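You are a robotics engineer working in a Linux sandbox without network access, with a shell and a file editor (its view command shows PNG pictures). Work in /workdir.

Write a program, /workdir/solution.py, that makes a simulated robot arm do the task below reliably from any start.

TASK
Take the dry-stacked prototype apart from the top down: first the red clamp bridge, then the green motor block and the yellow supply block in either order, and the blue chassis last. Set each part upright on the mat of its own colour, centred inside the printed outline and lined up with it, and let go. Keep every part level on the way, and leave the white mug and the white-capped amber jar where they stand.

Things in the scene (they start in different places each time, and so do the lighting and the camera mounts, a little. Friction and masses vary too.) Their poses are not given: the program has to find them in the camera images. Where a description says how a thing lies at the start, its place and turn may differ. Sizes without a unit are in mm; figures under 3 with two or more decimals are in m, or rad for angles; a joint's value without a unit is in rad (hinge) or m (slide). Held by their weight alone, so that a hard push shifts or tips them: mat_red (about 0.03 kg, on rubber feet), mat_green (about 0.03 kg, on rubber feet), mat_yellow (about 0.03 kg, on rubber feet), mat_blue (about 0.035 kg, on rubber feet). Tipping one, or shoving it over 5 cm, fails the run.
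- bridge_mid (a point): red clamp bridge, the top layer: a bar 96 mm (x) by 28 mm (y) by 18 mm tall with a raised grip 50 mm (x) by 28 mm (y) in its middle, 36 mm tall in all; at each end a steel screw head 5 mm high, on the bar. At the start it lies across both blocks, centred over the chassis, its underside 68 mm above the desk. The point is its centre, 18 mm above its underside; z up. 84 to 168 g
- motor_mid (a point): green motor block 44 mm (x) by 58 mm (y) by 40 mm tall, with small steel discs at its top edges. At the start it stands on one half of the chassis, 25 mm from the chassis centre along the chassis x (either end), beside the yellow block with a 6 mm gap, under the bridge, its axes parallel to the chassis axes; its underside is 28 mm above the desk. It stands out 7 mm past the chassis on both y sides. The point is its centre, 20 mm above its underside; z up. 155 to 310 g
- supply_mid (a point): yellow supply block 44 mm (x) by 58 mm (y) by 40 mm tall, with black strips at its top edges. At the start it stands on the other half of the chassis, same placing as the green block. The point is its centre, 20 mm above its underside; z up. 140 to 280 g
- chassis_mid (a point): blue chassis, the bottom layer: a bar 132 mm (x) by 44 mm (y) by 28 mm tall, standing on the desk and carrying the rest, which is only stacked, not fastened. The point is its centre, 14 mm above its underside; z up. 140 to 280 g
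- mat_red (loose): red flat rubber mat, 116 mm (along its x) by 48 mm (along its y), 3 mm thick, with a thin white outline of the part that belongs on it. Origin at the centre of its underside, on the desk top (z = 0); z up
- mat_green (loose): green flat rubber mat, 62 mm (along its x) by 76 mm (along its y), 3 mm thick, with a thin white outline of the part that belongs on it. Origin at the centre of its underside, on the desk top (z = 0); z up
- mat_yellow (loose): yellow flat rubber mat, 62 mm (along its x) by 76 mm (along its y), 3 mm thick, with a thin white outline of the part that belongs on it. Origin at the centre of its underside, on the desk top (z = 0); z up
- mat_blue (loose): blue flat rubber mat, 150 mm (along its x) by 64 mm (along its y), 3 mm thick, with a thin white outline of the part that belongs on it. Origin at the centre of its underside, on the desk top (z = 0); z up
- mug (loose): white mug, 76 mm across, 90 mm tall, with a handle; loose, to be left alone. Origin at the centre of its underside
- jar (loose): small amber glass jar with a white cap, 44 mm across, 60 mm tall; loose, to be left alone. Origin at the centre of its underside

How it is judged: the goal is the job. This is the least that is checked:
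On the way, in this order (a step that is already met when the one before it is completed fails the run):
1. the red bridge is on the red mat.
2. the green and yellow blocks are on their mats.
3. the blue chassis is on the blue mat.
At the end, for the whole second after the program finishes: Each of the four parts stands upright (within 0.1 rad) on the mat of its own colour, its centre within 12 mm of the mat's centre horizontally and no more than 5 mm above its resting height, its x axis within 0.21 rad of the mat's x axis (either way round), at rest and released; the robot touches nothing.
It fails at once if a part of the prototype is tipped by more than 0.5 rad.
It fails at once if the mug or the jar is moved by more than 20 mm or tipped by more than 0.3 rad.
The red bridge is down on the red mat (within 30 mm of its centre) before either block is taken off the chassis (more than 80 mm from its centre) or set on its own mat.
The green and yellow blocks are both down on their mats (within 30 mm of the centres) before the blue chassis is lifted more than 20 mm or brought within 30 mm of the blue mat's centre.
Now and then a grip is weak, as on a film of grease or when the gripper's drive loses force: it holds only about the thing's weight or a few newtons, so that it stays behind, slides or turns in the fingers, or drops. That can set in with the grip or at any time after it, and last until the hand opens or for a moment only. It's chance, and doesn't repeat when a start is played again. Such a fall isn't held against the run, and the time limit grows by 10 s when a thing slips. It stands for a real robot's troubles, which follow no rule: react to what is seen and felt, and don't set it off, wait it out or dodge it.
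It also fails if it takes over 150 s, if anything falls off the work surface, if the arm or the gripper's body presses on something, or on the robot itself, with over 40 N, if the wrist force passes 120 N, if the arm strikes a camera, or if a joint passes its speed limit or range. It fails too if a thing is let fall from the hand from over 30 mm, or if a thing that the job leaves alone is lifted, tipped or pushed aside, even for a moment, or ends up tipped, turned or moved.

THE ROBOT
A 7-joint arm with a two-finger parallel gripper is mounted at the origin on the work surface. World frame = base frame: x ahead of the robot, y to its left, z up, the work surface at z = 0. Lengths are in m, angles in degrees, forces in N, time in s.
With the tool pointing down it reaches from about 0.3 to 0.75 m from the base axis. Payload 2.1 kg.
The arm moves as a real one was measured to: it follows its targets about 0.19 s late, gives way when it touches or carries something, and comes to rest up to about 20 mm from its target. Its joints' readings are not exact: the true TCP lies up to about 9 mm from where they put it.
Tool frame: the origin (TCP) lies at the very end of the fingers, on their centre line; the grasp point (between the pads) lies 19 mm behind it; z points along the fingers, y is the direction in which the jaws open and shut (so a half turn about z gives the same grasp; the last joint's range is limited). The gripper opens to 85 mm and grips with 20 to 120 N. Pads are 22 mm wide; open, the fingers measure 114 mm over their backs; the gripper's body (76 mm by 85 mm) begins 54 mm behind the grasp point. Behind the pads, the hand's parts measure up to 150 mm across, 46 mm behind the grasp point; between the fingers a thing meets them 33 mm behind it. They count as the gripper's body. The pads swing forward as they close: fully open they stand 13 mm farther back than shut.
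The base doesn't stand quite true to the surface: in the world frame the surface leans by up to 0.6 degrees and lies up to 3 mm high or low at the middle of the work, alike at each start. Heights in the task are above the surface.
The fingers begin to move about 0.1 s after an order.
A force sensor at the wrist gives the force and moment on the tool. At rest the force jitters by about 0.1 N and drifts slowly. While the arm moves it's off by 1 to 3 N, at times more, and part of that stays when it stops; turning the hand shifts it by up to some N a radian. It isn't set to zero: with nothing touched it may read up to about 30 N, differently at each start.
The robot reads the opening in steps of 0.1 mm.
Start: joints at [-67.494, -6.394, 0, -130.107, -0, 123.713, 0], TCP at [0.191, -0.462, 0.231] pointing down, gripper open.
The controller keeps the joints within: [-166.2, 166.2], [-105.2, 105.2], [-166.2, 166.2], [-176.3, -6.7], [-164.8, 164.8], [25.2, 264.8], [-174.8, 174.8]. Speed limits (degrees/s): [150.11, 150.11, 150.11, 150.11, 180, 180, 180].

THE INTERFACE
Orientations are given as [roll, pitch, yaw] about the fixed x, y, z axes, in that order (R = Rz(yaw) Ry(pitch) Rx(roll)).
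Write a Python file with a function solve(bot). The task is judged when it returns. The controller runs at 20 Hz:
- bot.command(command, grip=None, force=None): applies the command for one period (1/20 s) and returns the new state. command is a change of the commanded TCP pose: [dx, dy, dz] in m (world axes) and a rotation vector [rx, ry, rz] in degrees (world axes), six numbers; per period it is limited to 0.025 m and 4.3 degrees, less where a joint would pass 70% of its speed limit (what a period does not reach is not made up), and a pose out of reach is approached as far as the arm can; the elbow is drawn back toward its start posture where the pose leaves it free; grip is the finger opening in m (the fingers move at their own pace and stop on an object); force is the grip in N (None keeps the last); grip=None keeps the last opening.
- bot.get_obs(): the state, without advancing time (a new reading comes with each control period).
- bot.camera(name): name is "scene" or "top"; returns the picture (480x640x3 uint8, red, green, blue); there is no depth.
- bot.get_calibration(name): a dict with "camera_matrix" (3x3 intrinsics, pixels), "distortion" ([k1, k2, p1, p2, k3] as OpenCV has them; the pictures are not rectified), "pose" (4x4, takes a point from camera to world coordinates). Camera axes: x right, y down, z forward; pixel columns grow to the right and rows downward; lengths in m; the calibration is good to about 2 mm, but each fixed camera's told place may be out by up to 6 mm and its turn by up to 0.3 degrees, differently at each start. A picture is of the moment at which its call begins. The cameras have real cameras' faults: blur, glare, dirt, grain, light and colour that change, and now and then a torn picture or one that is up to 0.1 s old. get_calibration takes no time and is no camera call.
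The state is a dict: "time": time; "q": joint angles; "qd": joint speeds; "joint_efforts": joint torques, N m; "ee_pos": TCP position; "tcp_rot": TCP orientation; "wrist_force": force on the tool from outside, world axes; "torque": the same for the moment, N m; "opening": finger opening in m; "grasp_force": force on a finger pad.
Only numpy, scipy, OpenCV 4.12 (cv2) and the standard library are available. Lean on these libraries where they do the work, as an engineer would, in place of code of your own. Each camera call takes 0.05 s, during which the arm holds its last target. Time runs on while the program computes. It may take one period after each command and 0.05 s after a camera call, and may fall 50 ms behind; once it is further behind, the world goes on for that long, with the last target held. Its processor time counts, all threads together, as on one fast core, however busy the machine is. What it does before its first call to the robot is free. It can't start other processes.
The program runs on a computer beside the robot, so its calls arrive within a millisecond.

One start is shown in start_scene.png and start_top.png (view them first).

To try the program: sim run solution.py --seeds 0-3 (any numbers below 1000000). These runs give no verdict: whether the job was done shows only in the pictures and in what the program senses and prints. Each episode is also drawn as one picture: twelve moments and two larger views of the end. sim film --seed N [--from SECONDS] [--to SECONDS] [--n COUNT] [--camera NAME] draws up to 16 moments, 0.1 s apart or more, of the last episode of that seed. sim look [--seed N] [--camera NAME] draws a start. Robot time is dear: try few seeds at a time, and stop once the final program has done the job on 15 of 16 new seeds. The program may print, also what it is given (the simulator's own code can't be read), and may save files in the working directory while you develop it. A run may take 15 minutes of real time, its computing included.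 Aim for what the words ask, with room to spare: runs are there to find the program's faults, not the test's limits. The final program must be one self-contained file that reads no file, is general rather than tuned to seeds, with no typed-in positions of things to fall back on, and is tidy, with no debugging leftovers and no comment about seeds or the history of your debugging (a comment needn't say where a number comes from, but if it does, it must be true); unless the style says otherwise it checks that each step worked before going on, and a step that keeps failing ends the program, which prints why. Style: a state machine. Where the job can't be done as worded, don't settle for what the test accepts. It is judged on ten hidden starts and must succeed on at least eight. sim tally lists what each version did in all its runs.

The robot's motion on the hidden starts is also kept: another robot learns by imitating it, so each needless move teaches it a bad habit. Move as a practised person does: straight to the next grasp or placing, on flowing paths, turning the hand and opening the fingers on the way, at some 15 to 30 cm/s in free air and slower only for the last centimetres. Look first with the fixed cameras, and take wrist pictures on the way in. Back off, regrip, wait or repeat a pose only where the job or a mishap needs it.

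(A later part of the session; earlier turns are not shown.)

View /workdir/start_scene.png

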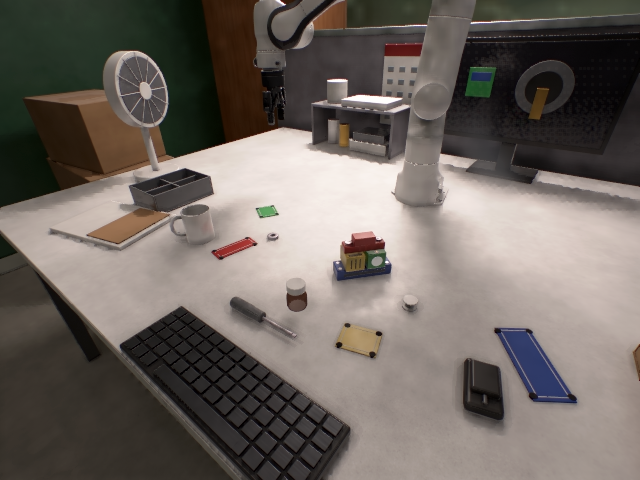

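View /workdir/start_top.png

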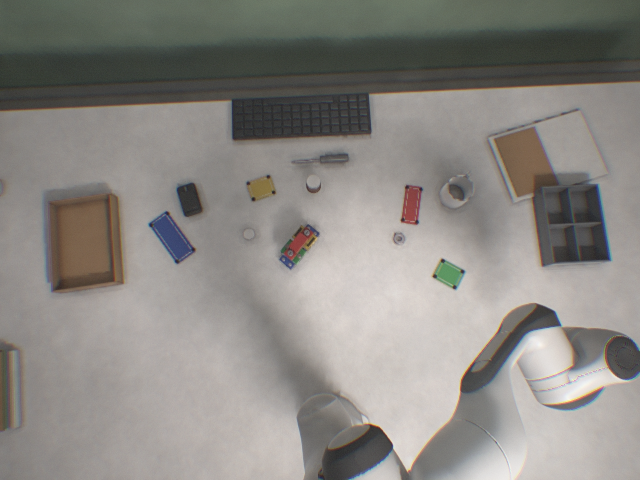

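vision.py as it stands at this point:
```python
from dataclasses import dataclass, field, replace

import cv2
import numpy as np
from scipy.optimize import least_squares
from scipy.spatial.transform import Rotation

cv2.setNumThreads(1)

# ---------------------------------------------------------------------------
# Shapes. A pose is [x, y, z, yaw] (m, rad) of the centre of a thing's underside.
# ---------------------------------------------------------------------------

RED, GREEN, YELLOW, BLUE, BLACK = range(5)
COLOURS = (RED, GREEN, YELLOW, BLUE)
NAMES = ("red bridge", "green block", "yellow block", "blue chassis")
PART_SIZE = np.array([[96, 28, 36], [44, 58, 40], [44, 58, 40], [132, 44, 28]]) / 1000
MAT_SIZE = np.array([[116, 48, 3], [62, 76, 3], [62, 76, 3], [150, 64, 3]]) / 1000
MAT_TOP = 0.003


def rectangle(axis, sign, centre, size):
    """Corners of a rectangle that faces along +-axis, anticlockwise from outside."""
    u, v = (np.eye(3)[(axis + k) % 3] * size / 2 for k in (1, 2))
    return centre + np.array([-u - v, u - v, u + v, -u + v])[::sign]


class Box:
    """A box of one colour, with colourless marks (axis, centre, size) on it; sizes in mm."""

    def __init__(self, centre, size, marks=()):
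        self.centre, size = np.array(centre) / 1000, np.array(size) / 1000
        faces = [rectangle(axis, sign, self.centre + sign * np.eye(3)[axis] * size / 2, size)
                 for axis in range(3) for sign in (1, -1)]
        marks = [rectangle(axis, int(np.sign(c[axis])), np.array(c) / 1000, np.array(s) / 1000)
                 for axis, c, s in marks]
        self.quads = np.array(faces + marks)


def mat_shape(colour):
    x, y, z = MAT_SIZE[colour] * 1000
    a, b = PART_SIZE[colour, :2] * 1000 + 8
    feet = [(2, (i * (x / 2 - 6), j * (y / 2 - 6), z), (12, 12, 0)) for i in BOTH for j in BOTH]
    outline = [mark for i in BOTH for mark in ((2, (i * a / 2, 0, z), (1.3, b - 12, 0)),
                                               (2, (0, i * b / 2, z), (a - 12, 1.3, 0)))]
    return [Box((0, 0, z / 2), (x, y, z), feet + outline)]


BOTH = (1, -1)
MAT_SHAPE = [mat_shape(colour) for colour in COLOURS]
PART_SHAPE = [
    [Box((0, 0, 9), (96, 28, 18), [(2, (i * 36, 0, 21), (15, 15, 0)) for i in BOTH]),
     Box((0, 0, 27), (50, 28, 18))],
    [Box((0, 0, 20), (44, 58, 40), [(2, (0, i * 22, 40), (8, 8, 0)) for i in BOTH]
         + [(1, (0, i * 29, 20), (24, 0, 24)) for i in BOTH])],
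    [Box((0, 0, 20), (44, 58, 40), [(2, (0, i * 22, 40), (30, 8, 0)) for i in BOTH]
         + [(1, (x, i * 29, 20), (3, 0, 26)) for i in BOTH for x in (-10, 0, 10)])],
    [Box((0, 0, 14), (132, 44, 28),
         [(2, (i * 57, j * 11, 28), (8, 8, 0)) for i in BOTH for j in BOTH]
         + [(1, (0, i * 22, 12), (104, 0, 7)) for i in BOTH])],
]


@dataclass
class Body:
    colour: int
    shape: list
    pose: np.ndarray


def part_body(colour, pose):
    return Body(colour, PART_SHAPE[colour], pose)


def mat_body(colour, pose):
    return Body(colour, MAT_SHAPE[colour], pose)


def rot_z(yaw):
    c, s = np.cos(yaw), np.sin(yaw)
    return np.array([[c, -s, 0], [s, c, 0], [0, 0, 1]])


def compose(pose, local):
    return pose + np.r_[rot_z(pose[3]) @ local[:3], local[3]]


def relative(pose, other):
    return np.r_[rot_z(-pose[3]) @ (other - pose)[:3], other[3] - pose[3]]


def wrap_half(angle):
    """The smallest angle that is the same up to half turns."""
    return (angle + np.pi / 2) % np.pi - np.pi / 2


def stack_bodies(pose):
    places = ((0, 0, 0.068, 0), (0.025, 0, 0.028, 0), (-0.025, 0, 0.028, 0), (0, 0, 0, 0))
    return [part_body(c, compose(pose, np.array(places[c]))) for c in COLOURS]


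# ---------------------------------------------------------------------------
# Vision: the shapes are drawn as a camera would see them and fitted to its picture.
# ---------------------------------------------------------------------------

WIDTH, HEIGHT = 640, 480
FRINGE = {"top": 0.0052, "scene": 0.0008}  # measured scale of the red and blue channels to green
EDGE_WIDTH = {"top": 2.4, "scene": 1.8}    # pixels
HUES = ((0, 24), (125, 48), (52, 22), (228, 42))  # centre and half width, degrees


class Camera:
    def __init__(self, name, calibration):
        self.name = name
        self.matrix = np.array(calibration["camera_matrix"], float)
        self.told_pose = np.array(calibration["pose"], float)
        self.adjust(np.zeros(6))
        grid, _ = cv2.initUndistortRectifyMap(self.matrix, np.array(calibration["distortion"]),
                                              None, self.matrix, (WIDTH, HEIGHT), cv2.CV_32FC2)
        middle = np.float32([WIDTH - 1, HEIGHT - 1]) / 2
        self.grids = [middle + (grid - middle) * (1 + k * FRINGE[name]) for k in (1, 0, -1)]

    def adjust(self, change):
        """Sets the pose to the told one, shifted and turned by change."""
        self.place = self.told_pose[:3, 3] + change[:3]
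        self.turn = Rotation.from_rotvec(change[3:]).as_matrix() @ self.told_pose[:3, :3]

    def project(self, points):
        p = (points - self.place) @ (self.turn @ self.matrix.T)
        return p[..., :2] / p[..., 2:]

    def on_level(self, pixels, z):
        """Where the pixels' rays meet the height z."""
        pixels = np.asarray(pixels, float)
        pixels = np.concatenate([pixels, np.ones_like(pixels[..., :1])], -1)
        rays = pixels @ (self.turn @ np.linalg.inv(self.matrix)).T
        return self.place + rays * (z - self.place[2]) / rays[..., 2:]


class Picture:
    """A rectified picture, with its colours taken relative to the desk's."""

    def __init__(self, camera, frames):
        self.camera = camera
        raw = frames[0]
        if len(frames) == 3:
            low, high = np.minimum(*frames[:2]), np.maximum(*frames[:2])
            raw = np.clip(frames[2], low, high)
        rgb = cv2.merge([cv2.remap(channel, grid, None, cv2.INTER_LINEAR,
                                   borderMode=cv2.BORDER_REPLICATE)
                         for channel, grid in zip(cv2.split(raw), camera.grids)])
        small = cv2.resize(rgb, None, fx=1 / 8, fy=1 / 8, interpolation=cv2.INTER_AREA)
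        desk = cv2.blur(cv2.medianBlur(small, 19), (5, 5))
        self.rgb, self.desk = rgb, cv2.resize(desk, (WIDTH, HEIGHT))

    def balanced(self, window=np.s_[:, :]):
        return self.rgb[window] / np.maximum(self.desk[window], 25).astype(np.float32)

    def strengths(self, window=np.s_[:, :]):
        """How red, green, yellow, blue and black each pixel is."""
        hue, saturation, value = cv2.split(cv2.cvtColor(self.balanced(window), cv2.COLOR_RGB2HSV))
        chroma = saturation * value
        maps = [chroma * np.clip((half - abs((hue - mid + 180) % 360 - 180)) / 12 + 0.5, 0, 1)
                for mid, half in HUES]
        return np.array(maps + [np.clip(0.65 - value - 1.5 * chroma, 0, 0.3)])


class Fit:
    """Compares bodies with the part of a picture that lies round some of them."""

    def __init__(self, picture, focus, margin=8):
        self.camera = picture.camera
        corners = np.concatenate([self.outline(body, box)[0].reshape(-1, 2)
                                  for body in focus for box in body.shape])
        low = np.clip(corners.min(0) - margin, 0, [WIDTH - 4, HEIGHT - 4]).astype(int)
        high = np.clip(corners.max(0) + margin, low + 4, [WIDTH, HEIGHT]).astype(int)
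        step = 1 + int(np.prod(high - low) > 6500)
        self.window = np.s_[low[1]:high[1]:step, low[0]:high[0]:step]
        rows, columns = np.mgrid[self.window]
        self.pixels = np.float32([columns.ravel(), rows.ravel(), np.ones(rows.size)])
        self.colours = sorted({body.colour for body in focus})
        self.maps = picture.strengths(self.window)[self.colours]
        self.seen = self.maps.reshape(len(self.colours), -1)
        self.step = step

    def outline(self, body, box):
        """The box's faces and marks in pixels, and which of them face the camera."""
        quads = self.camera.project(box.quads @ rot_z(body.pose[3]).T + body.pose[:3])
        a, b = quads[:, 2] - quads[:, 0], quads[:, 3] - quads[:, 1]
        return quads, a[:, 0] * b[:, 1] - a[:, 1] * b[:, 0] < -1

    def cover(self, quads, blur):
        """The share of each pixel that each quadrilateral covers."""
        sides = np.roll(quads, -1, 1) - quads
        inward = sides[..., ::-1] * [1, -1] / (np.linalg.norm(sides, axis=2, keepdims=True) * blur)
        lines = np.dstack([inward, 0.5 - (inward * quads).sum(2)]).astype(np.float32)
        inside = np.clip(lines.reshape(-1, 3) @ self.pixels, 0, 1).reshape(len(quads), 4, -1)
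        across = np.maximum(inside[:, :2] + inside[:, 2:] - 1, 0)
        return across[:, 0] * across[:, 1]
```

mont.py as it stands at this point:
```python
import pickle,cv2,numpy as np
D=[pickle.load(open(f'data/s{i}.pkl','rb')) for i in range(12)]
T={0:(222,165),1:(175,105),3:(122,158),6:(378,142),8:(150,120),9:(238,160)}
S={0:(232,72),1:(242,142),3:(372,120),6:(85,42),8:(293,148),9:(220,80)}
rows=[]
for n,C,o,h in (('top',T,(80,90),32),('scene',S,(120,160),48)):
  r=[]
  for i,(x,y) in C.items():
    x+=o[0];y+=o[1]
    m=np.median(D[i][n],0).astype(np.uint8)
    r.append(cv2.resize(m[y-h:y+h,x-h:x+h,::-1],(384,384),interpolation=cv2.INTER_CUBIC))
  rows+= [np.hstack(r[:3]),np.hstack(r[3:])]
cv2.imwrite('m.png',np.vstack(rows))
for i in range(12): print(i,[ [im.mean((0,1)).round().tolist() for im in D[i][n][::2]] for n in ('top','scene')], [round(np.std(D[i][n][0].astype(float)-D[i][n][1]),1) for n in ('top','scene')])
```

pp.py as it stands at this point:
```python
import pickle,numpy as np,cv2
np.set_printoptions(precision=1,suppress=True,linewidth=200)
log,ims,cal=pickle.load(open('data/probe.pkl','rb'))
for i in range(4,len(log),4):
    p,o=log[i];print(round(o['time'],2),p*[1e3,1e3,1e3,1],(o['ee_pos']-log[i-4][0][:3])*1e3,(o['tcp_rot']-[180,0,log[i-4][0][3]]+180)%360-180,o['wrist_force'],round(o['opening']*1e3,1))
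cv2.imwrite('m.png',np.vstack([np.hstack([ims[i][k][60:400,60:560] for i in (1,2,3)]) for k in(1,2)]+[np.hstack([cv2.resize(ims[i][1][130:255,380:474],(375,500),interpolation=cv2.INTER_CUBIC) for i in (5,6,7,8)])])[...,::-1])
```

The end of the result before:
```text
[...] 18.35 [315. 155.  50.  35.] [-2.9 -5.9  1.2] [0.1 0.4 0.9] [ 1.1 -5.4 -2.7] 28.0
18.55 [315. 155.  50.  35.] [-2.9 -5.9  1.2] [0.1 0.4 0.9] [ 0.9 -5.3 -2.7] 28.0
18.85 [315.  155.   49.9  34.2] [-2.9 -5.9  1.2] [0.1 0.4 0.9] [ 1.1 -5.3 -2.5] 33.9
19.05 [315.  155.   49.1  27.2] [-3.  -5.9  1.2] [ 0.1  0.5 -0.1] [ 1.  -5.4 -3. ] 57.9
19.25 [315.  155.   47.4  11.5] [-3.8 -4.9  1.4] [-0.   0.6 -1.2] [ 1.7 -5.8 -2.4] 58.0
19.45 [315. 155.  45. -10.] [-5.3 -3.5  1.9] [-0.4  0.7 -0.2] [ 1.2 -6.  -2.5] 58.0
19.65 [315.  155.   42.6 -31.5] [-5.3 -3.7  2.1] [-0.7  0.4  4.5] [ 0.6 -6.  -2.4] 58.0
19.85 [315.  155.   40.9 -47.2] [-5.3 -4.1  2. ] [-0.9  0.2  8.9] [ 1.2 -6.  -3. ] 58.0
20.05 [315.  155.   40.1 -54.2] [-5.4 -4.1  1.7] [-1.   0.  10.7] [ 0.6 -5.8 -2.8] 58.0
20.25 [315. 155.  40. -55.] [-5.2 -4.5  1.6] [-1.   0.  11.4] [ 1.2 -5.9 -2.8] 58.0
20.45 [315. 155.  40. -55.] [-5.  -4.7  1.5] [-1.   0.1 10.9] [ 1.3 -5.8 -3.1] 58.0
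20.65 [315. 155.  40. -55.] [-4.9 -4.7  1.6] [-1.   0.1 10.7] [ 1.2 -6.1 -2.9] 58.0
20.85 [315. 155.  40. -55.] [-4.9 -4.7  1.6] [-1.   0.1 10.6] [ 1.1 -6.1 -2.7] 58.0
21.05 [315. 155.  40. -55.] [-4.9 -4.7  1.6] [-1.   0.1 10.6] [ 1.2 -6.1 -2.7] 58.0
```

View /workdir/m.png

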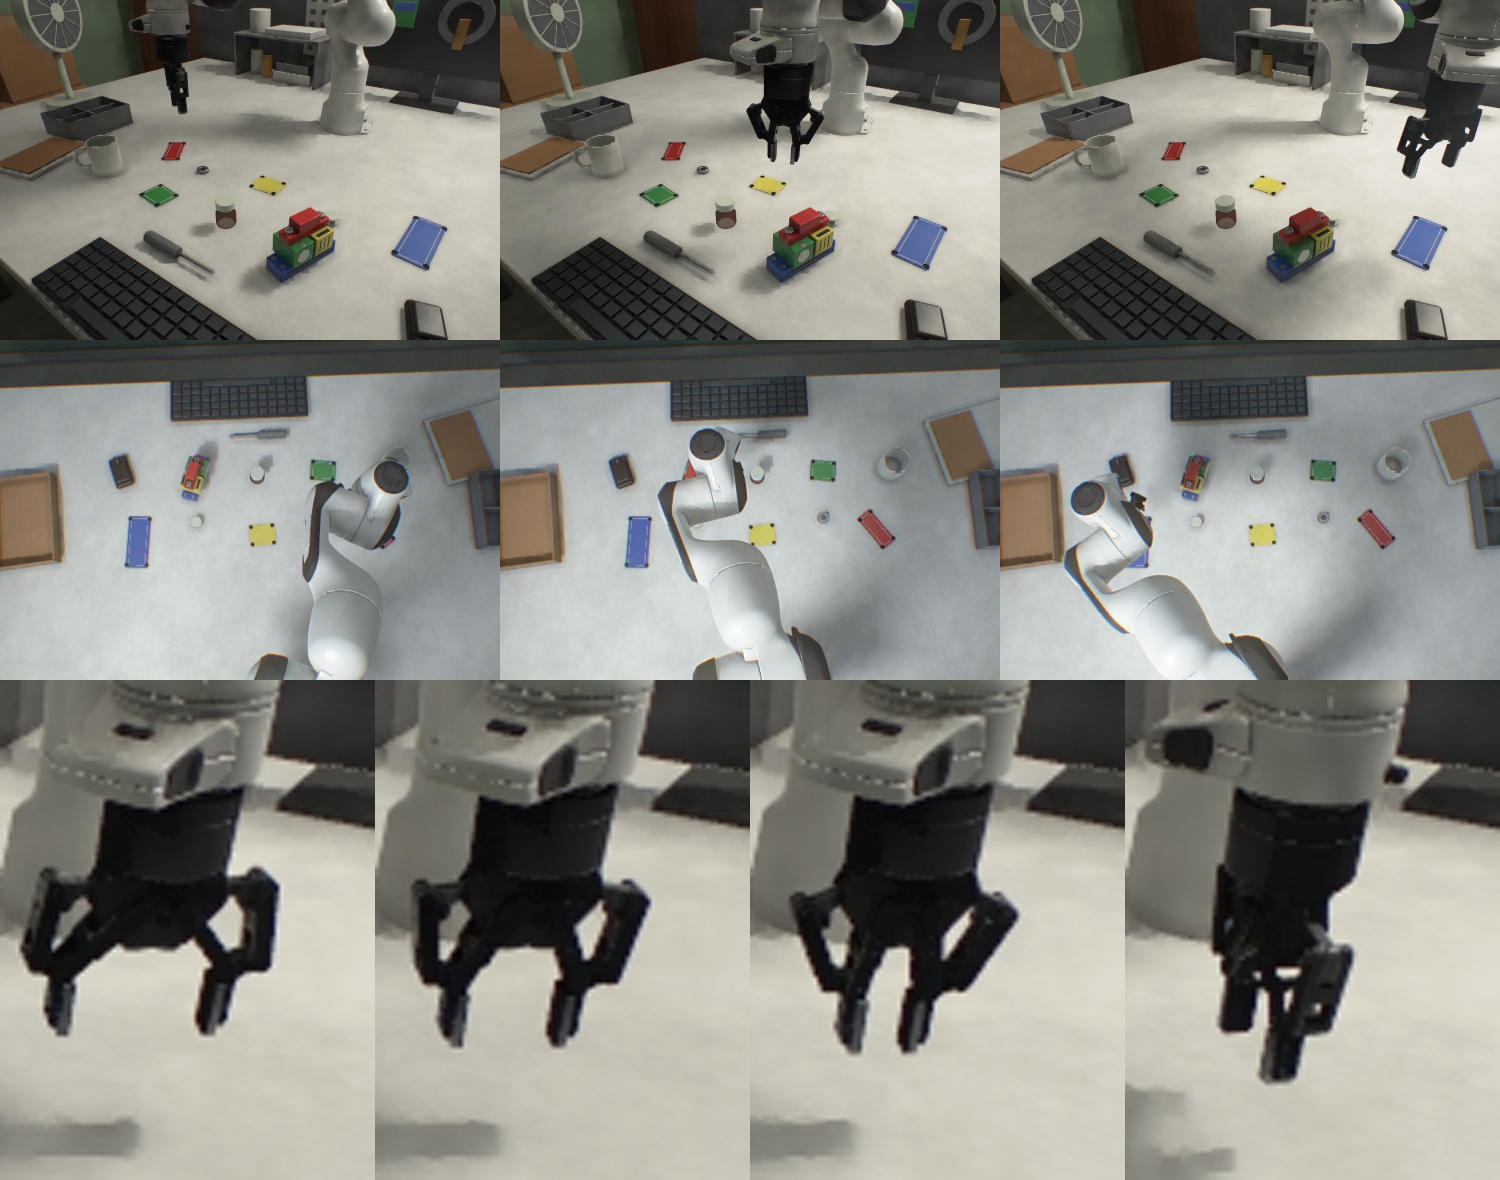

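```bash
cd /workdir; python3 - <<'E'
s=open('vision.py').read()
s=s[:s.index('class Fit:')]
s=s.replace("import least_squares","import approx_fprime, least_squares").replace("dataclass, field, replace","dataclass")
s=s.replace("BOTH = (1, -1)\n","").replace("MAT_TOP = 0.003\n","MAT_TOP = 0.003\nMUG_SIZE, JAR_SIZE = (0.038, 0.090), (0.022, 0.060)  # radius, height\nBOTH = (1, -1)\n")
s=s.replace("RED, GREEN, YELLOW, BLUE, BLACK = range(5)","RED, GREEN, YELLOW, BLUE, BLACK, SCREEN = range(6)  # a SCREEN only hides what is behind it")
s=s.replace("self.centre, size = np.array(centre) / 1000, np.array(size) / 1000\n","self.centre, size = np.array(centre) / 1000, np.array(size) / 1000\n        self.height = size[2]\n")
s+='''class View:
    """The part of a picture round some bodies, to be compared with drawings of them."""

    def __init__(self, picture, bodies, others, margin=7):
        self.camera = picture.camera
        corners = np.concatenate([self.corners(body, box).reshape(-1, 2)
                                  for body in bodies for box in body.shape])
        self.low = np.clip(corners.min(0) - margin, 0, [WIDTH - 4, HEIGHT - 4]).astype(int)
        self.high = np.clip(corners.max(0) + margin, self.low + 4, [WIDTH, HEIGHT]).astype(int)
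        step = 1 + int(np.prod(self.high - self.low) > 5000)
        window = np.s_[self.low[1]:self.high[1]:step, self.low[0]:self.high[0]:step]
        rows, columns = np.mgrid[window]
        self.size = rows.shape
        self.pixels = np.float32([columns.ravel(), rows.ravel(), np.ones(rows.size)])
        self.colours = sorted({body.colour for body in bodies})
        self.seen = picture.strengths(window).reshape(5, -1)
        self.others = self.draw(others)

        own = self.draw(bodies)
        layers = own + self.others
        bottom, top, distance = np.array([layer.extent for layer in layers]).T
        above = bottom > top[:, None] - 0.002
        self.hidden_by = np.float32(above | (~above.T & (distance < distance[:, None])))
        self.weight = np.ones(rows.size, np.float32)
        for layer, hides in zip(layers, self.hidden_by[:len(own)].any(0)):
            if layer.colour == SCREEN and hides:
                self.weight *= layer.cover < 0.01
        self.level = {}
        for colour in self.colours:
            inside = self.weight * sum(layer.cover for layer in own if layer.colour == colour) > 0.5
            self.level[colour] = np.percentile(self.seen[colour, inside], 90) if inside.any() else 0
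            self.seen[colour] /= max(self.level[colour], FAINTEST)

    def corners(self, body, box):
        return self.camera.project(box.quads @ rot_z(body.pose[3]).T + body.pose[:3])

    def cover(self, quads):
        """The share of each pixel that each quadrilateral covers."""
        sides = quads[:, [1, 2, 3, 0]] - quads
        inward = sides[..., ::-1] * [1, -1] / np.linalg.norm(sides, axis=2, keepdims=True)
        inward /= EDGE_WIDTH[self.camera.name]
        lines = np.dstack([inward, 0.5 - (inward * quads).sum(2)]).astype(np.float32)
        inside = np.clip(lines.reshape(-1, 3) @ self.pixels, 0, 1).reshape(len(quads), 4, -1)
        across = np.maximum(inside[:, :2] + inside[:, 2:] - 1, 0)
        return across[:, 0] * across[:, 1]

    def draw(self, bodies):
        layers = []
        for body in bodies:
            for box in body.shape:
                quads = self.corners(body, box)
                a, b = quads[:, 2] - quads[:, 0], quads[:, 3] - quads[:, 1]
                facing = a[:, 0] * b[:, 1] - a[:, 1] * b[:, 0] < -0.5
                faces, marks = np.split(self.cover(quads[facing]), [facing[:6].sum()])
                centre = body.pose[:3] + rot_z(body.pose[3]) @ box.centre
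                extent = (centre[2] - box.height / 2, centre[2] + box.height / 2,
                          np.hypot(*(centre - self.camera.place)[:2]))
                layers.append(Layer(body.colour, np.minimum(faces.sum(0), 0.999),
                                    faces * np.maximum(1 - marks.sum(0), 0), extent))
        return layers

    def shade(self, bodies):
        """Per colour: the drawing of all, each face as bright as fits best, and of the bodies."""
        own = self.draw(bodies)
        layers = own + self.others
        visible = np.exp(self.hidden_by @ np.log(1 - np.array([layer.cover for layer in layers])))
        for colour in self.colours:
            faces = np.concatenate([layer.faces * (share * self.weight) for layer, share
                                    in zip(layers, visible) if layer.colour == colour])
            pull = 0.15 * faces.sum(1) + 1
            gains = np.linalg.solve(faces @ faces.T + np.diag(pull),
                                    faces @ self.seen[colour] + 0.8 * pull)
            gains = np.maximum(gains, 0.3)
            count = sum(len(layer.faces) for layer in own if layer.colour == colour)
            yield colour, gains @ faces, gains[:count] @ faces[:count]

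    def residuals(self, bodies):
        return np.concatenate([drawn - self.seen[colour] * self.weight
                               for colour, drawn, _ in self.shade(bodies)])

    def match(self, bodies):
        """1 if the bodies look just as drawn, down to 0 if they are not there or are hidden."""
        error = signal = 0
        for colour, drawn, own in self.shade(bodies):
            near = cv2.dilate(own.reshape(self.size), np.ones((7, 7))).ravel() > 0.1
            error += np.sum((drawn - self.seen[colour] * self.weight)[near] ** 2)
            signal += np.sum(own ** 2)
        return max(0, 1 - error / signal) if signal > 15 else 0


def fit(pictures, model, others, spread, steps=8):
    """Finds the x for which the bodies model(x) look most like the pictures.

    x is expected within about spread of zero. Returns x and the match in each picture.
    """
    spread = np.array(spread)
    bodies = model(0 * spread)
    views = [View(picture, bodies, [other for other in others
                                    if picture.camera.angle_between(other, bodies[0]) < 0.2])
             for picture in pictures]

    def residuals(x):
        moved = model(x * spread)
        return np.concatenate([view.residuals(moved) for view in views] + [0.4 * x])

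    x = least_squares(residuals, 0 * spread, lambda x: approx_fprime(x, residuals, 0.02),
                      ftol=0.003, max_nfev=steps).x * spread
    return x, [view.match(model(x)) for view in views]


def fit_level(pictures, make, pose, others, steps=8):
    """Fits place and yaw of the bodies make(pose) at a known height."""
    def moved(x):
        return pose + [x[0], x[1], 0, x[2]]
    x, matches = fit(pictures, lambda x: make(moved(x)), others, (0.01, 0.01, 0.2), steps)
    return moved(x), matches


def within_reach(points):
    radius = np.hypot(points[..., 0], points[..., 1])
    return (radius > 0.28) & (radius < 0.78) & (points[..., 0] > 0.1)


def blobs(camera, mask, z):
    """Pose and size (long side first) of each patch in a mask, taken to lie at the height z."""
    contours, _ = cv2.findContours(mask.astype(np.uint8), cv2.RETR_EXTERNAL, cv2.CHAIN_APPROX_NONE)
    for contour in contours:
        if cv2.contourArea(contour) < 40:
            continue
        points = camera.on_level(contour[:, 0], z)[:, :2]
        centre, size, angle = cv2.minAreaRect(points.astype(np.float32))
        pose = np.r_[centre, z, np.radians(angle + 90 * (size[1] > size[0]))]
        if within_reach(pose):
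            yield pose, np.sort(size)[::-1]


def colour_mask(strength):
    smooth = cv2.GaussianBlur(strength, (0, 0), 1)
    return smooth > np.maximum(0.4 * cv2.dilate(smooth, np.ones((15, 15))), 0.06)


def find_stack(top, strengths):
    """The stack is the red patch with green and yellow close by; green lies toward its +x."""
    found = []
    for pose, _ in blobs(top.camera, colour_mask(strengths[RED]), 0.09):
        for turn in (0, np.pi):
            guess = pose * [1, 1, 0, 1] + [0, 0, 0, turn]
            view = View(top, stack_bodies(guess), [])
            found.append((view.level[GREEN] * view.level[YELLOW], guess))
    if not found:
        return None
    guess = max(found, key=lambda item: item[0])[1]
    pose, (match,) = fit_level([top], stack_bodies, guess, [], 12)
    return pose if match > 0.5 else None


def find_mat(top, strengths, colour, stack):
    size = np.sort(MAT_SIZE[colour, :2])[::-1]
    across = np.pi / 2 * (MAT_SIZE[colour, 1] > MAT_SIZE[colour, 0])
    best, best_match = None, 0.5
    for pose, seen_size in blobs(top.camera, colour_mask(strengths[colour]), MAT_TOP):
        if np.all(abs(seen_size / size - 1) < 0.35) and np.hypot(*(pose - stack)[:2]) > 0.07:
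            pose, (match,) = fit_level([top], lambda p: [mat_body(colour, p)],
                                       pose + [0, 0, -MAT_TOP, across], stack_bodies(stack))
            if match > best_match:
                best, best_match = pose, match
    return best


def find_vessel(pictures, radius, height, taken):
    """The place where every picture shows the edge of a round rim of this size and height."""
    places = np.mgrid[0.2:0.8:0.004, -0.6:0.6:0.004].reshape(2, -1).T
    free = within_reach(places)
    for pose in taken:
        free &= np.hypot(*(places - pose[:2]).T) > radius + 0.035
    places = np.c_[places[free], np.full(free.sum(), height)]
    angles = np.linspace(0, 2 * np.pi, 16, endpoint=False)
    ring = radius * np.c_[np.cos(angles), np.sin(angles), 0 * angles]
    score = np.ones(len(places))
    for picture in pictures:
        rim = picture.camera.project(places[:, None] + ring).astype(np.float32)
        along = np.roll(rim, 1, 1) - np.roll(rim, -1, 1)
        slope = np.concatenate([cv2.remap(picture.slopes, rows, None, cv2.INTER_LINEAR)
                                for rows in np.array_split(rim, 2)])
        edge = abs(slope[..., 0] * along[..., 1] - slope[..., 1] * along[..., 0])
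        edge /= np.hypot(along[..., 0], along[..., 1])
        score *= np.mean((edge / (np.hypot(slope[..., 0], slope[..., 1]) + 0.006)) ** 3, 1)
        keep = np.argsort(-score)[:300]
        places, score = places[keep], score[keep]
    return np.r_[places[0, :2], 0, 0]


def align_cameras(cameras, sightings):
    """Corrects both cameras' poses so that they agree on the things seen on the desk.

    A sighting holds one thing's middle as each camera places it (None where it is hidden).
    Returns the places they agree on.
    """
    spread = np.tile([0.0035] * 3 + [0.004] * 3, 2)
    points = np.array([sighting[0] for sighting in sightings])
    pixels = [(index, camera, camera.project(point)) for index, sighting in enumerate(sightings)
              for camera, point in zip(cameras, sighting) if point is not None]

    def apply(x):
        for camera, change in zip(cameras, np.split(x[:12] * spread, 2)):
            camera.adjust(change)
        return points + np.pad(x[12:].reshape(-1, 2), ((0, 0), (0, 1))) * 0.005

    def residuals(x):
        moved = apply(x)
        misses = np.ravel([camera.project(moved[i]) - pixel for i, camera, pixel in pixels]) / 0.25
        return np.r_[misses / (1 + (misses / 2) ** 2) ** 0.25, x[:12]]

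    return apply(least_squares(residuals, np.zeros(12 + 2 * len(points)), ftol=1e-3).x)[:, :2]
'''
s=s.replace('''    def on_level(''','''    def angle_between(self, first, second):
        a, b = first.pose[:3] - self.place, second.pose[:3] - self.place
        return np.arccos(min(a @ b / np.sqrt((a @ a) * (b @ b)), 1))

    def on_level(''')
s=s.replace('''    def strengths(''','''    @cached_property
    def slopes(self):
        grey = cv2.GaussianBlur(cv2.cvtColor(self.balanced(), cv2.COLOR_RGB2GRAY), (0, 0), 0.8)
        return cv2.merge([cv2.Sobel(grey, -1, 1, 0), cv2.Sobel(grey, -1, 0, 1)]) / 8

    def strengths(''')
s=s.replace("import dataclass\n","import dataclass\nfrom functools import cached_property\n").replace("from dataclasses","from collections import namedtuple\nfrom dataclasses")
s=s.replace("degrees\n\n\nclass Camera","degrees\nFAINTEST = 0.1  # the least strength that counts as a colour\n\nLayer = namedtuple(\"Layer\", \"colour cover faces extent\")\n\n\nclass Camera")
open('vision.py','w').write(s)
E
cat > tv.py <<'E'
import os; os.environ['OPENBLAS_NUM_THREADS']='1'
from vision import *
import pickle,time
np.set_printoptions(precision=1,suppress=True,linewidth=200)
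out=[]
for i in range(12):
    d=pickle.load(open(f'data/s{i}.pkl','rb'))
    cams=[Camera(n,d['cal'][n]) for n in('top','scene')]
    t=time.process_time()
    top,sc=P=[Picture(c,d[c.name][:3]) for c in cams]
    S=top.strengths(); st=find_stack(top,S); M=[find_mat(top,S,c,st) for c in COLOURS]
    t1=time.process_time()
    sg=[];L=[]
    for k,p in enumerate(M+[st]):
        mk=(lambda p:[mat_body(k,p)]) if k<4 else stack_bodies
        _,m0=fit_level([top],mk,p,[])
        q,m=fit_level([sc],mk,p,stack_bodies(st) if k<4 else [],15)
        h=[0,0,.003 if k<4 else .06]
        L.append((q-p,m0,m)); sg.append([p[:3]+h,q[:3]+h if m[0]>.75 else None])
    pix=[[c.project(x) if x is not None else None for c,x in zip(cams,s)] for s in sg]
    t2=time.process_time()
    A=align_cameras(cams,sg)
    mug=find_vessel(P,*MUG_SIZE,M+[st]);jar=find_vessel(P,*JAR_SIZE,M+[st,mug])
    print(i,'t',round(t1-t,2),round(t2-t1,2),round(time.process_time()-t2,2),mug[:2]*1e3,jar[:2]*1e3)
    for k,(e,m0,m) in enumerate(L):
        r=[(c.on_level(x,sg[k][0][2])[:2]-A[k])*1e3 for c,x in zip(cams,pix[k]) if x is not None]
        print('   ',k,A[k]*1e3,e*[1e3,1e3,0,57.3],'%.2f %.2f'%(m0[0],m[0]),*r,'mug %.0f jar %.0f'%tuple(np.hypot(*(A[k]-v[:2]))*1e3 for v in(mug,jar)))
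    im=top.rgb.copy()
    for v,(r,h) in((mug,MUG_SIZE),(jar,JAR_SIZE)): cv2.circle(im,cams[0].project(v[:3]+[0,0,h]).round().astype(int),int(r*365),(255,0,255),1)
    out.append(im[90:350,80:560,::-1])
cv2.imwrite('m.png',np.vstack([np.hstack(out[r*3:r*3+3]) for r in range(4)]))
E
python3 tv.py
```

View /workdir/m.png

```text
0 t 0.11 0.18 0.1 [ 688. -352.] [588.  60.]
    0 [650.5 208.7] [-10.1  -3.1   0.    0.8] 0.95 0.96 [0.2 0.4] [-0.1 -0.2] mug 562 jar 161
    1 [674.7 -45. ] [-8.7 -4.2  0.  -0.1] 0.96 0.97 [-0.1 -0. ] [0.1 0.1] mug 307 jar 136
    2 [ 572.9 -402. ] [-8.6 -4.4  0.   0.9] 0.98 0.98 [ 0.  -0.3] [0.5 1.1] mug 125 jar 462
    3 [588.7 381.5] [-10.9   0.3   0.    2.6] 0.97 0.90 [-0.2 -0.6] [0.1 0.1] mug 740 jar 322
    4 [447.8  44. ] [-14.5  -6.8   0.   -0.3] 0.70 0.93 [0.1 0.5] [-1.1 -0.9] mug 463 jar 141
1 t 0.09 0.17 0.09 [ 644. -388.] [632.   8.]
    0 [ 461.7 -332.9] [15.3 -0.2  0.   0.7] 0.94 0.97 [ 0.4 -0.3] [-0.4  0.2] mug 190 jar 381
    1 [ 643.5 -189. ] [14.2 -2.4  0.   0.5] 0.96 0.97 [-0.3 -0.1] [0.4 0.4] mug 199 jar 197
    2 [458.7  -1.7] [14.  -6.1  0.   0. ] 0.98 0.98 [-0.2  0.3] [ 0.1 -0.3] mug 428 jar 174
    3 [452.5 358.9] [10.7 -8.5  0.   1.5] 0.97 0.94 [ 0.3 -0.1] [-0.3  0. ] mug 771 jar 394
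    4 [633.  186.9] [12.1 -7.4  0.   1.2] 0.84 0.87 [-0.2  0.2] [ 0.1 -0.1] mug 575 jar 179
2 t 0.09 0.13 0.08 [ 644. -400.] [776.  -8.]
    0 [403.7 294.4] [-4.2  2.8  0.   0.5] 0.93 0.96 [0.1 0.2] [-0.3 -0.2] mug 735 jar 480
    1 [614.6 185.8] [-4.4  4.   0.   0.5] 0.95 0.96 [-0.2  0.2] [ 0.1 -0.1] mug 587 jar 252
    2 [ 557.6 -276.1] [-0.8 13.7  0.   0.1] 0.98 0.97 [-0.1 -0.4] [1.3 1.8] mug 151 jar 346
    3 [504.1 -18.5] [-2.8  7.3  0.   0.2] 0.97 0.97 [ 0.1 -0.2] [0.  0.2] mug 406 jar 272
    4 [ 398.  -322.2] [-0.  11.7  0.   2.1] 0.82 0.92 [0.2 0.1] [-1.3 -1.2] mug 258 jar 492
3 t 0.09 0.12 0.07 [ 640. -392.] [636.  12.]
    0 [ 653. -189.] [1.6 9.3 0.  0.9] 0.91 0.97 [ 0.3 -0.5] [-0.   0.6] mug 203 jar 202
    1 [ 441.  -374.3] [ 2.4  8.4  0.  -0.4] 0.98 0.98 [0.  0.1] [-0.4 -0.6] mug 200 jar 433
    2 [466.    7.1] [2.6 6.2 0.  0.4] 0.98 0.98 [-0.1  0.3] [ 0.1 -0.2] mug 435 jar 170
    3 [637.7 173.9] [2.4 6.2 0.  0.1] 0.98 0.96 [-0.4 -0. ] [0.3 0.1] mug 566 jar 162
    4 [441.3 356.2] [2.  5.2 0.  0.8] 0.81 0.91 [0.1 0. ] [-0.2 -0. ] mug 774 jar 395
4 t 0.09 0.11 0.08 [ 636. -380.] [644.   8.]
    0 [465.8 354.6] [-3.7  1.9  0.   1.3] 0.93 0.96 [ 0.4 -0. ] [-0.6 -0. ] mug 754 jar 390
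    1 [636.9 184.8] [2.  1.1 0.  0.8] 0.97 0.97 [-0.3  0.2] [ 0.2 -0.1] mug 565 jar 177
    2 [ 657.8 -166.3] [5.3 0.1 0.  0.4] 0.98 0.98 [-0.3 -0.1] [0.5 0.5] mug 215 jar 175
    3 [ 481.9 -357.2] [ 3.4 -3.6  0.   2.1] 0.96 0.98 [0.1 0. ] [-0.5 -0.5] mug 156 jar 400
    4 [498.8  22.8] [ 0.3 -1.5  0.   1.2] 0.87 0.93 [ 0.  -0.1] [0.  0.1] mug 426 jar 146
5 t 0.09 0.12 0.08 [ 636. -380.] [652. -44.]
    0 [471.8   0.4] [ 1.2 -2.7  0.   1.2] 0.96 0.97 [ 0.5 -0.3] [-0.6  0.1] mug 414 jar 186
    1 [440.7 353.9] [-0.7 -2.4  0.   0.8] 0.97 0.97 [0.1 0.5] [-0.2 -0.2] mug 759 jar 450
    2 [ 477.4 -343.4] [ 4.5 -5.   0.   0.7] 0.98 0.96 [-0.   0.1] [-0.2 -0.4] mug 163 jar 347
    3 [639.2 194.1] [ 2.7 -0.3  0.   0.5] 0.98 0.97 [-0.3 -0.3] [0.2 0.2] mug 574 jar 238
    4 [ 619.9 -144.3] [ 5.2 -2.2  0.   0.9] 0.83 0.91 [-0.4  0.1] [0.4 0.2] mug 236 jar 105
6 t 0.1 0.12 0.09 [ 648. -416.] [656. -40.]
    0 [436.3 -56. ] [3.8 3.  0.  1.2] 0.95 0.97 [ 0.3 -0.2] [-0.5  0.1] mug 418 jar 220
    1 [450.5 336.9] [4.3 2.5 0.  0.3] 0.96 0.97 [0.2 0.5] [-0.3 -0.2] mug 778 jar 429
    2 [657.1 202.1] [6.9 3.6 0.  0.3] 0.98 0.97 [-0.8 -0.3] [0.5 0.2] mug 618 jar 242
    3 [ 554.  -269.7] [4.7 2.9 0.  0.2] 0.97 0.97 [ 0.1 -0.1] [-0.1  0. ] mug 174 jar 251
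    4 [ 532.6 -398.6] [5.  2.5 0.  0.8] 0.85 0.88 [-0.1  0.1] [ 0.1 -0.1] mug 117 jar 379
7 t 0.08 0.11 0.08 [ 600. -412.] [660.   8.]
    0 [ 539.7 -229.1] [-2.6  5.2  0.   1.2] 0.95 0.97 [ 0.4 -1. ] [0.1 1.4] mug 193 jar 266
    1 [612.3 -86.1] [-0.4  0.1  0.   0.5] 0.98 0.76 [-0.8  1.5] [ 0.4 -0.9] mug 326 jar 105
    2 [540.3 230.8] [-0.9  3.6  0.  -0.2] 0.98 0.97 [-0.2  0. ] [0.2 0. ] mug 646 jar 253
    3 [428.3  32.1] [-3.7  3.1  0.   0. ] 0.97 0.98 [ 0.3 -0. ] [-0.7 -0.2] mug 476 jar 233
    4 [377.4 395.4] [-3.7  5.5  0.  -0.6] 0.85 0.94 [ 0.1 -0.1] [-0.2  0. ] mug 838 jar 480
8 t 0.08 0.15 0.08 [ 652. -396.] [596.  48.]
    0 [511.7 -31. ] [ 4.8  2.2  0.  -5.3] 0.95 0.75 [0. 0.] mug 391 jar 116
    1 [ 564.2 -300. ] [ 6.   5.5  0.  -0.3] 0.97 0.98 [-0.1  0.3] [-0.4 -0.8] mug 130 jar 349
    2 [510.6  83.8] [6.9 4.3 0.  0.1] 0.98 0.98 [0.  0.2] [-0.2 -0.2] mug 500 jar 93
    3 [ 681.2 -185.9] [5.7 7.2 0.  0.8] 0.97 0.97 [ 0.2 -0.5] [0.1 0.6] mug 212 jar 249
    4 [582.  248.5] [7.7 4.  0.  0. ] 0.84 0.92 [-0.2 -0.1] [0.2 0.1] mug 648 jar 201
9 t 0.09 0.15 0.09 [ 628. -392.] [632.   0.]
    0 [ 478.4 -368.1] [-3.5  8.2  0.   0.5] 0.88 0.97 [ 0.2 -0.2] [0.  0.5] mug 151 jar 399
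    1 [471.6 381.4] [-10.2  -0.    0.    1. ] 0.96 0.97 [0.1 0.2] [-0.1 -0.1] mug 789 jar 414
    2 [ 616.1 -171. ] [-5.   5.2  0.   0.3] 0.98 0.97 [-0.4  0.1] [0.5 0.2] mug 221 jar 172
    3 [615.3 187.6] [-8.6  1.5  0.   0.3] 0.97 0.96 [ 0.  -0.1] [0.  0.1] mug 580 jar 188
    4 [466.3  11.8] [-6.6  1.9  0.   0.9] 0.88 0.88 [0.1 0.1] [-0.4 -0.2] mug 435 jar 166
10 t 0.11 0.11 0.08 [ 668. -360.] [668. -20.]
    0 [532.  -46.9] [3. 6. 0. 1.] 0.95 0.97 [ 0.2 -0.6] [0.1 0.6] mug 341 jar 139
    1 [634.2 117.6] [3.1 4.9 0.  0.1] 0.96 0.97 [-0.5  0. ] [0.3 0.1] mug 479 jar 142
    2 [ 411.3 -421.5] [5.2 5.9 0.  0.1] 0.98 0.98 [-0.   0.1] [-0.1 -0.3] mug 264 jar 477
    3 [422.8  69.3] [1.8 3.7 0.  0.2] 0.98 0.98 [0.1 0.2] [-0.3 -0.3] mug 494 jar 261
    4 [478.3 356.7] [ 0.4  3.8  0.  -0.2] 0.80 0.90 [0.2 0.1] [-0.2 -0.1] mug 741 jar 422
11 t 0.09 0.15 0.08 [ 604. -352.] [616. -68.]
    0 [409.6 303.8] [ 5.  -2.   0.   0.9] 0.94 0.97 [0.1 0. ] [-0.2 -0. ] mug 684 jar 425
    1 [ 661.8 -176. ] [9.  0.6 0.  0. ] 0.97 0.97 [-0.2 -0.4] [0.6 1. ] mug 185 jar 117
    2 [594.4  22.1] [ 8.1 -1.2  0.   0.7] 0.98 0.97 [-0.4  0.1] [0.4 0.1] mug 374 jar 93
    3 [566.1 154.4] [ 6.6 -1.8  0.   0.5] 0.98 0.97 [0.  0.3] [-0.1 -0.2] mug 508 jar 228
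    4 [ 515.2 -261. ] [ 6.7 -2.6  0.   1.6] 0.85 0.92 [0.3 0.1] [-1.1 -1.2] mug 127 jar 218
```

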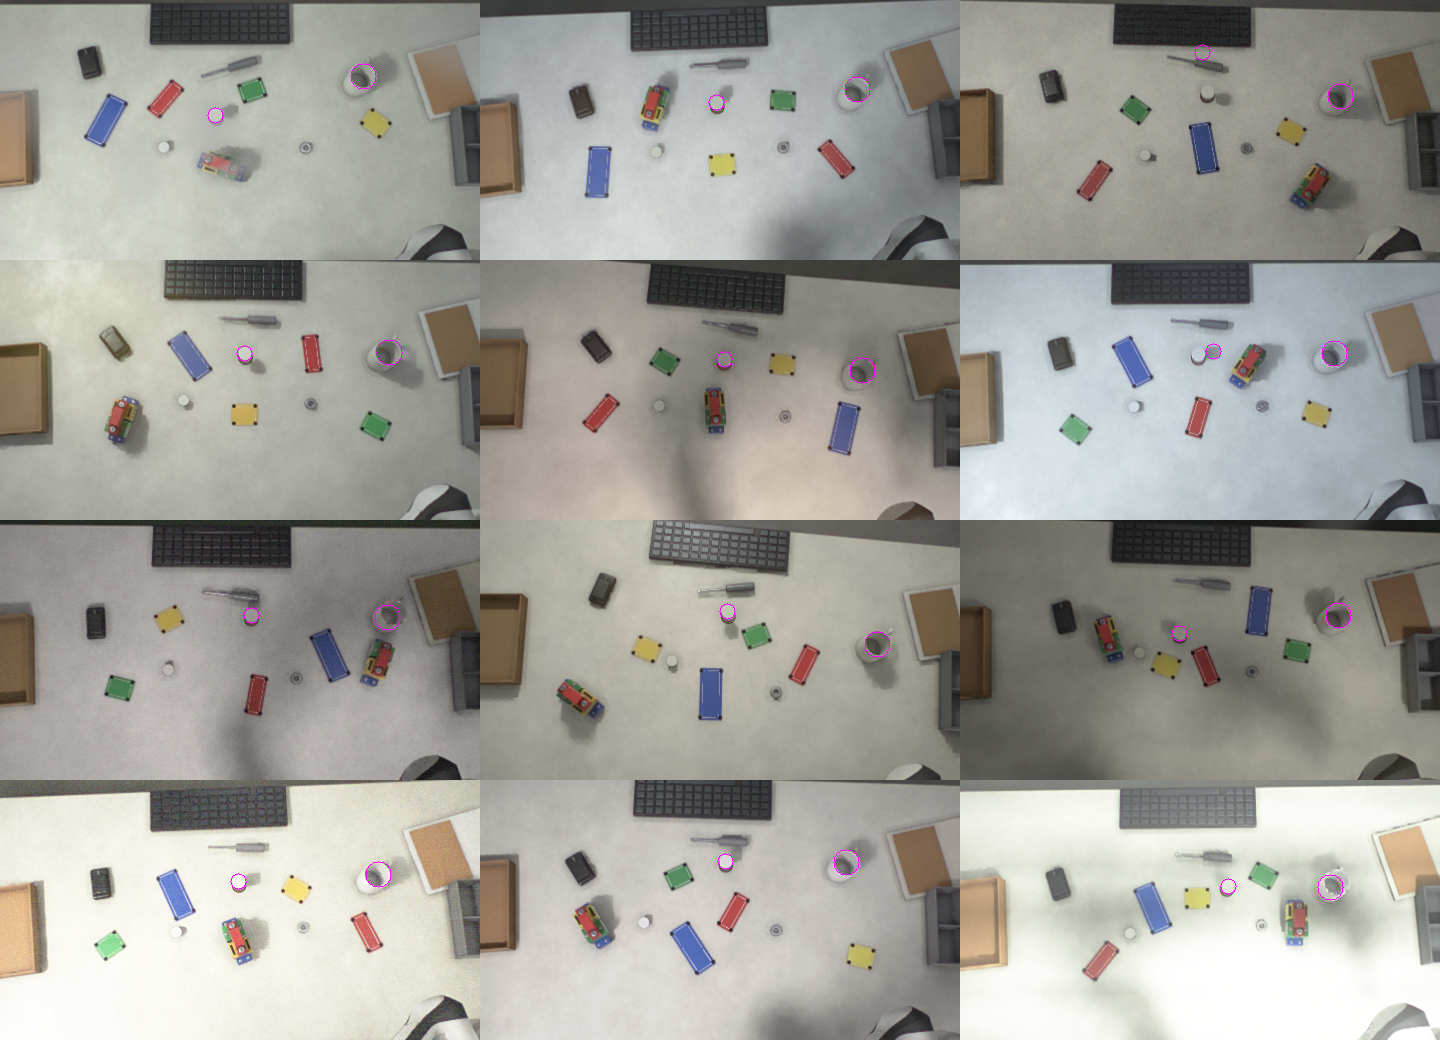

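```bash
cd /workdir; python3 - <<'E'
s=open('vision.py').read()
a=s.index('def find_vessel');b=s.index('def align_cameras')
s=s[:a]+'''def sample(image, pixels):
    return cv2.remap(image, np.float32(pixels), None, cv2.INTER_LINEAR)


def edge_support(picture, points, directions):
    """Per row of points: how well the picture shows edges there that run in these directions."""
    pixels = picture.camera.project(points)
    along = picture.camera.project(points + 0.001 * directions) - pixels
    slope = sample(picture.slopes, pixels)
    edge = abs(slope[..., 0] * along[..., 1] - slope[..., 1] * along[..., 0])
    edge /= np.hypot(along[..., 0], along[..., 1])
    return np.mean((edge / (np.hypot(slope[..., 0], slope[..., 1]) + 0.006)) ** 3, 1)


def find_vessel(top, scene, size, taken, amber=False):
    """The free place where both pictures best show the outline of an upright round vessel."""
    radius, height = size
    places = np.mgrid[0.2:0.8:0.005, -0.6:0.6:0.005, 0:1].reshape(3, -1).T
    free = within_reach(places)
    for pose in taken:
        free &= np.linalg.norm(places - pose[:3], axis=1) > radius + 0.035
    angles = np.linspace(0, 2 * np.pi, 16, endpoint=False)
    ring = np.c_[np.cos(angles), np.sin(angles), 0 * angles]

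    def rim(picture, places):
        return edge_support(picture, places + radius * ring + height * UP, np.cross(UP, ring))

    places = places[free, None]
    places = places[np.argsort(-rim(top, places))[:400]]
    places = (places + np.mgrid[-1:2, -1:2, 0:1].reshape(3, -1).T * 0.0017).reshape(-1, 1, 3)
    aside = np.cross(UP, places - scene.camera.place)
    aside *= radius / np.linalg.norm(aside, axis=2, keepdims=True)
    axis = places + np.outer([0.15, 0.3, 0.45, 0.6], height * UP)
    walls = np.hstack([axis + aside, axis - aside])
    score = rim(top, places) * rim(scene, places) * (edge_support(scene, walls, UP) + 0.3)
    if amber:
        glass = np.hstack([axis + 0.6 * aside, axis - 0.6 * aside])
        red, _, blue = sample(scene.balanced(), scene.camera.project(glass)).T
        score *= np.clip((red - blue) / (red + blue + 0.1), 0.01, 0.15).mean(0)
    return np.r_[places[np.argmax(score), 0], 0]


def vessel_body(pose, size, camera):
    radius, height = np.array(size) * 1000
    facing = np.arctan2(*(camera.place - pose[:3])[1::-1])
    return Body(SCREEN, [Box((0, 0, height / 2), (2 * radius, 2 * radius + 4, height))],
                np.r_[pose[:3], facing])


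def finger_setback(opening):
    """How far the finger tips stand behind the TCP: the pads swing on links."""
    return 0.0572 - np.sqrt(0.0575 ** 2 - (opening / 2 - 0.0057) ** 2)


def hand_bodies(pose, opening):
    """The two fingers, and the rest of the hand as a screen."""
    half, tip = opening * 500, finger_setback(opening) * 1000
    fingers = [Box((0, i * (half + 6), tip + 20), (21, 12, 40)) for i in BOTH]
    rest = [Box((0, i * (half + 15), tip + 70), (36, 38, 60)) for i in BOTH]
    rest.append(Box((0, 0, 110), (70, 85, 90)))
    return Body(BLACK, fingers, pose), Body(SCREEN, rest, pose)


def find_wrist_cap(picture, expected):
    """Where the dark round cap on the wrist is, at the expected height; None if not clear."""
    angles = np.linspace(0, 2 * np.pi, 48, endpoint=False)
    spokes = np.c_[np.cos(angles), np.sin(angles), 0 * angles]
    radii = CAP_RADIUS + np.arange(-0.014, 0.0141, 0.0005)
    grey = cv2.cvtColor(picture.rgb, cv2.COLOR_RGB2GRAY).astype(np.float32)
    centre = expected
    for _ in range(2):
        profiles = sample(grey, picture.camera.project(centre + spokes[:, None] * radii[:, None]))
        rise = cv2.GaussianBlur(np.gradient(profiles, axis=1), (9, 1), 2)
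        edge = spokes[:, :2] * radii[rise.argmax(1), None]
        circle = least_squares(lambda x: 1000 * np.linalg.norm(edge - x[:2] / 1000, axis=1) - x[2],
                               [0, 0, CAP_RADIUS * 1000], loss="cauchy", max_nfev=15)
        centre = centre + np.r_[circle.x[:2] / 1000, 0]
    find_wrist_cap.last = (circle.x[2], np.mean(abs(circle.fun) < 1.2))  #DBG
    is_round = np.mean(abs(circle.fun) < 1.2) > 0.65
    return centre if is_round and abs(circle.x[2] / 1000 - CAP_RADIUS) < 0.003 else None


'''+s[b:]
s=s.replace("BOTH = (1, -1)\n","CAP_RADIUS, CAP_HEIGHT = 0.031, 0.36  # the dark cap on the wrist, on the tool axis above the TCP\nBOTH = (1, -1)\nUP = np.array([0.0, 0.0, 1.0])\n",1)
s=s.replace('''    def on_level(''','''    def across(self, point):
        """Two unit vectors at right angles to the line of sight to a point."""
        ray = point - self.place
        right = np.cross(self.turn[:, 1], ray)
        axes = np.array([right, np.cross(ray, right)])
        return axes / np.linalg.norm(axes, axis=1, keepdims=True)

    def on_level(''')
s=s.replace('''def within_reach''','''def fit_across(picture, body, others):
    """Fits a body's place across the line of sight. Returns its shift and the match."""
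    axes = np.pad(picture.camera.across(body.pose[:3]), ((0, 0), (0, 1)))
    x, (match,) = fit([picture], lambda x: [Body(body.colour, body.shape, body.pose + x @ axes)],
                      others, (0.01, 0.01))
    return (x @ axes)[:3], match


def within_reach''')
open('vision.py','w').write(s)
s=open('tv.py').read()
s=s.replace("mug=find_vessel(P,*MUG_SIZE,M+[st]);jar=find_vessel(P,*JAR_SIZE,M+[st,mug])","mug=find_vessel(*P,MUG_SIZE,M+[st]);jar=find_vessel(*P,JAR_SIZE,M+[st,mug],True)")
open('tv.py','w').write(s)
E
python3 tv.py | grep ' t '
cat > th.py <<'E'
from vision import *
import pickle
np.set_printoptions(precision=1,suppress=True,linewidth=200)
log,ims,cal=pickle.load(open('data/probe.pkl','rb'))
ct,cs=[Camera(n,cal[n]) for n in('top','scene')]
out=[];o2=[]
for o,s,t in ims:
    R=Rotation.from_euler('xyz',o['tcp_rot'],degrees=True).as_matrix()
    e=o['ee_pos']-R[:,2]*CAP_HEIGHT;T=Picture(ct,[t])
    c=find_wrist_cap(T,e)
    f,r=hand_bodies(np.r_[o['ee_pos'],np.radians(o['tcp_rot'][2])],o['opening']);P=Picture(cs,[s])
    sh,m=fit_across(P,f,[r])
    print(o['ee_pos']*1e3,None if c is None else (c-e)*1e3,np.array(find_wrist_cap.last),sh*1e3,round(m,2))
    f.pose[:3]+=sh;v=View(P,[f],[r],15);_,d,_=next(v.shade([f]))
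    z=lambda a:cv2.resize(a,(160,160),interpolation=cv2.INTER_NEAREST)
    g=np.dstack([v.seen[4].reshape(v.size),d.reshape(v.size),1-v.weight.reshape(v.size)])
    out.append(np.vstack([z(P.rgb[v.low[1]:v.high[1],v.low[0]:v.high[0]]),z(np.uint8(np.clip(g,0,1)*255)),z(cv2.getRectSubPix(T.rgb,(64,64),tuple(ct.project(e))))]))
cv2.imwrite('m.png',np.hstack(out)[...,::-1])
E
python3 th.py
```

View /workdir/m.png

```text
0 t 0.16 0.22 0.14 [ 688.3 -353.3] [588.3  60. ]
1 t 0.11 0.21 0.12 [ 643.3 -388.3] [633.3   8.3]
2 t 0.11 0.15 0.13 [ 645.  -401.7] [660.  -21.7]
3 t 0.1 0.14 0.14 [ 636.7 -390. ] [636.7  10. ]
4 t 0.11 0.14 0.13 [ 633.3 -381.7] [645.    8.3]
5 t 0.11 0.15 0.12 [ 633.3 -381.7] [645.   0.]
6 t 0.11 0.13 0.12 [ 645.  -411.7] [660.  -36.7]
7 t 0.1 0.14 0.14 [ 600.  -413.3] [660.    6.7]
8 t 0.11 0.18 0.12 [ 651.7 -396.7] [596.7  50. ]
9 t 0.12 0.18 0.12 [ 628.3 -390. ] [631.7   0. ]
10 t 0.12 0.12 0.1 [ 668.3 -360. ] [670. -20.]
11 t 0.09 0.16 0.12 [ 615. -370.] [620.  -61.7]
[ 396.1 -247.7  160.1] None [32.4  0.6] [ 1.1  0.5 -3.7] 0.86
[ 500.8 -250.   156.2] [-5.8 12.7  0. ] [32.3  0.8] [-0.1  1.9 -3.8] 0.87
[580.4  97.9 156.6] [-7.   8.5  0. ] [32.5  0.9] [-3.4  5.   0.9] 0.89
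[482.1 328.  154.1] [-6.1  5.9  0. ] [32.3  0.8] [-0.2  1.6  0.1] 0.78
[312.5 149.9 159.1] [-4.3  6.9  0. ] [33.4  0.9] [-1.1  3.   0.7] 0.82
[305.7 147.6  48.3] [-4.4  7.4  0. ] [33.4  1. ] [-0.8  0.2  1.4] 0.84
[310.3 148.3  50.6] [-4.2  7.6  0. ] [33.4  0.9] [-1.   0.5  1.5] 0.85
[312.1 149.1  51.2] [-4.4  7.7  0. ] [33.4  0.9] [-0.8  0.8  1. ] 0.84
[310.1 150.3  41.6] [-4.2  7.6  0. ] [33.6  0.8] [ 0.2  0.9 -1. ] 0.85
```

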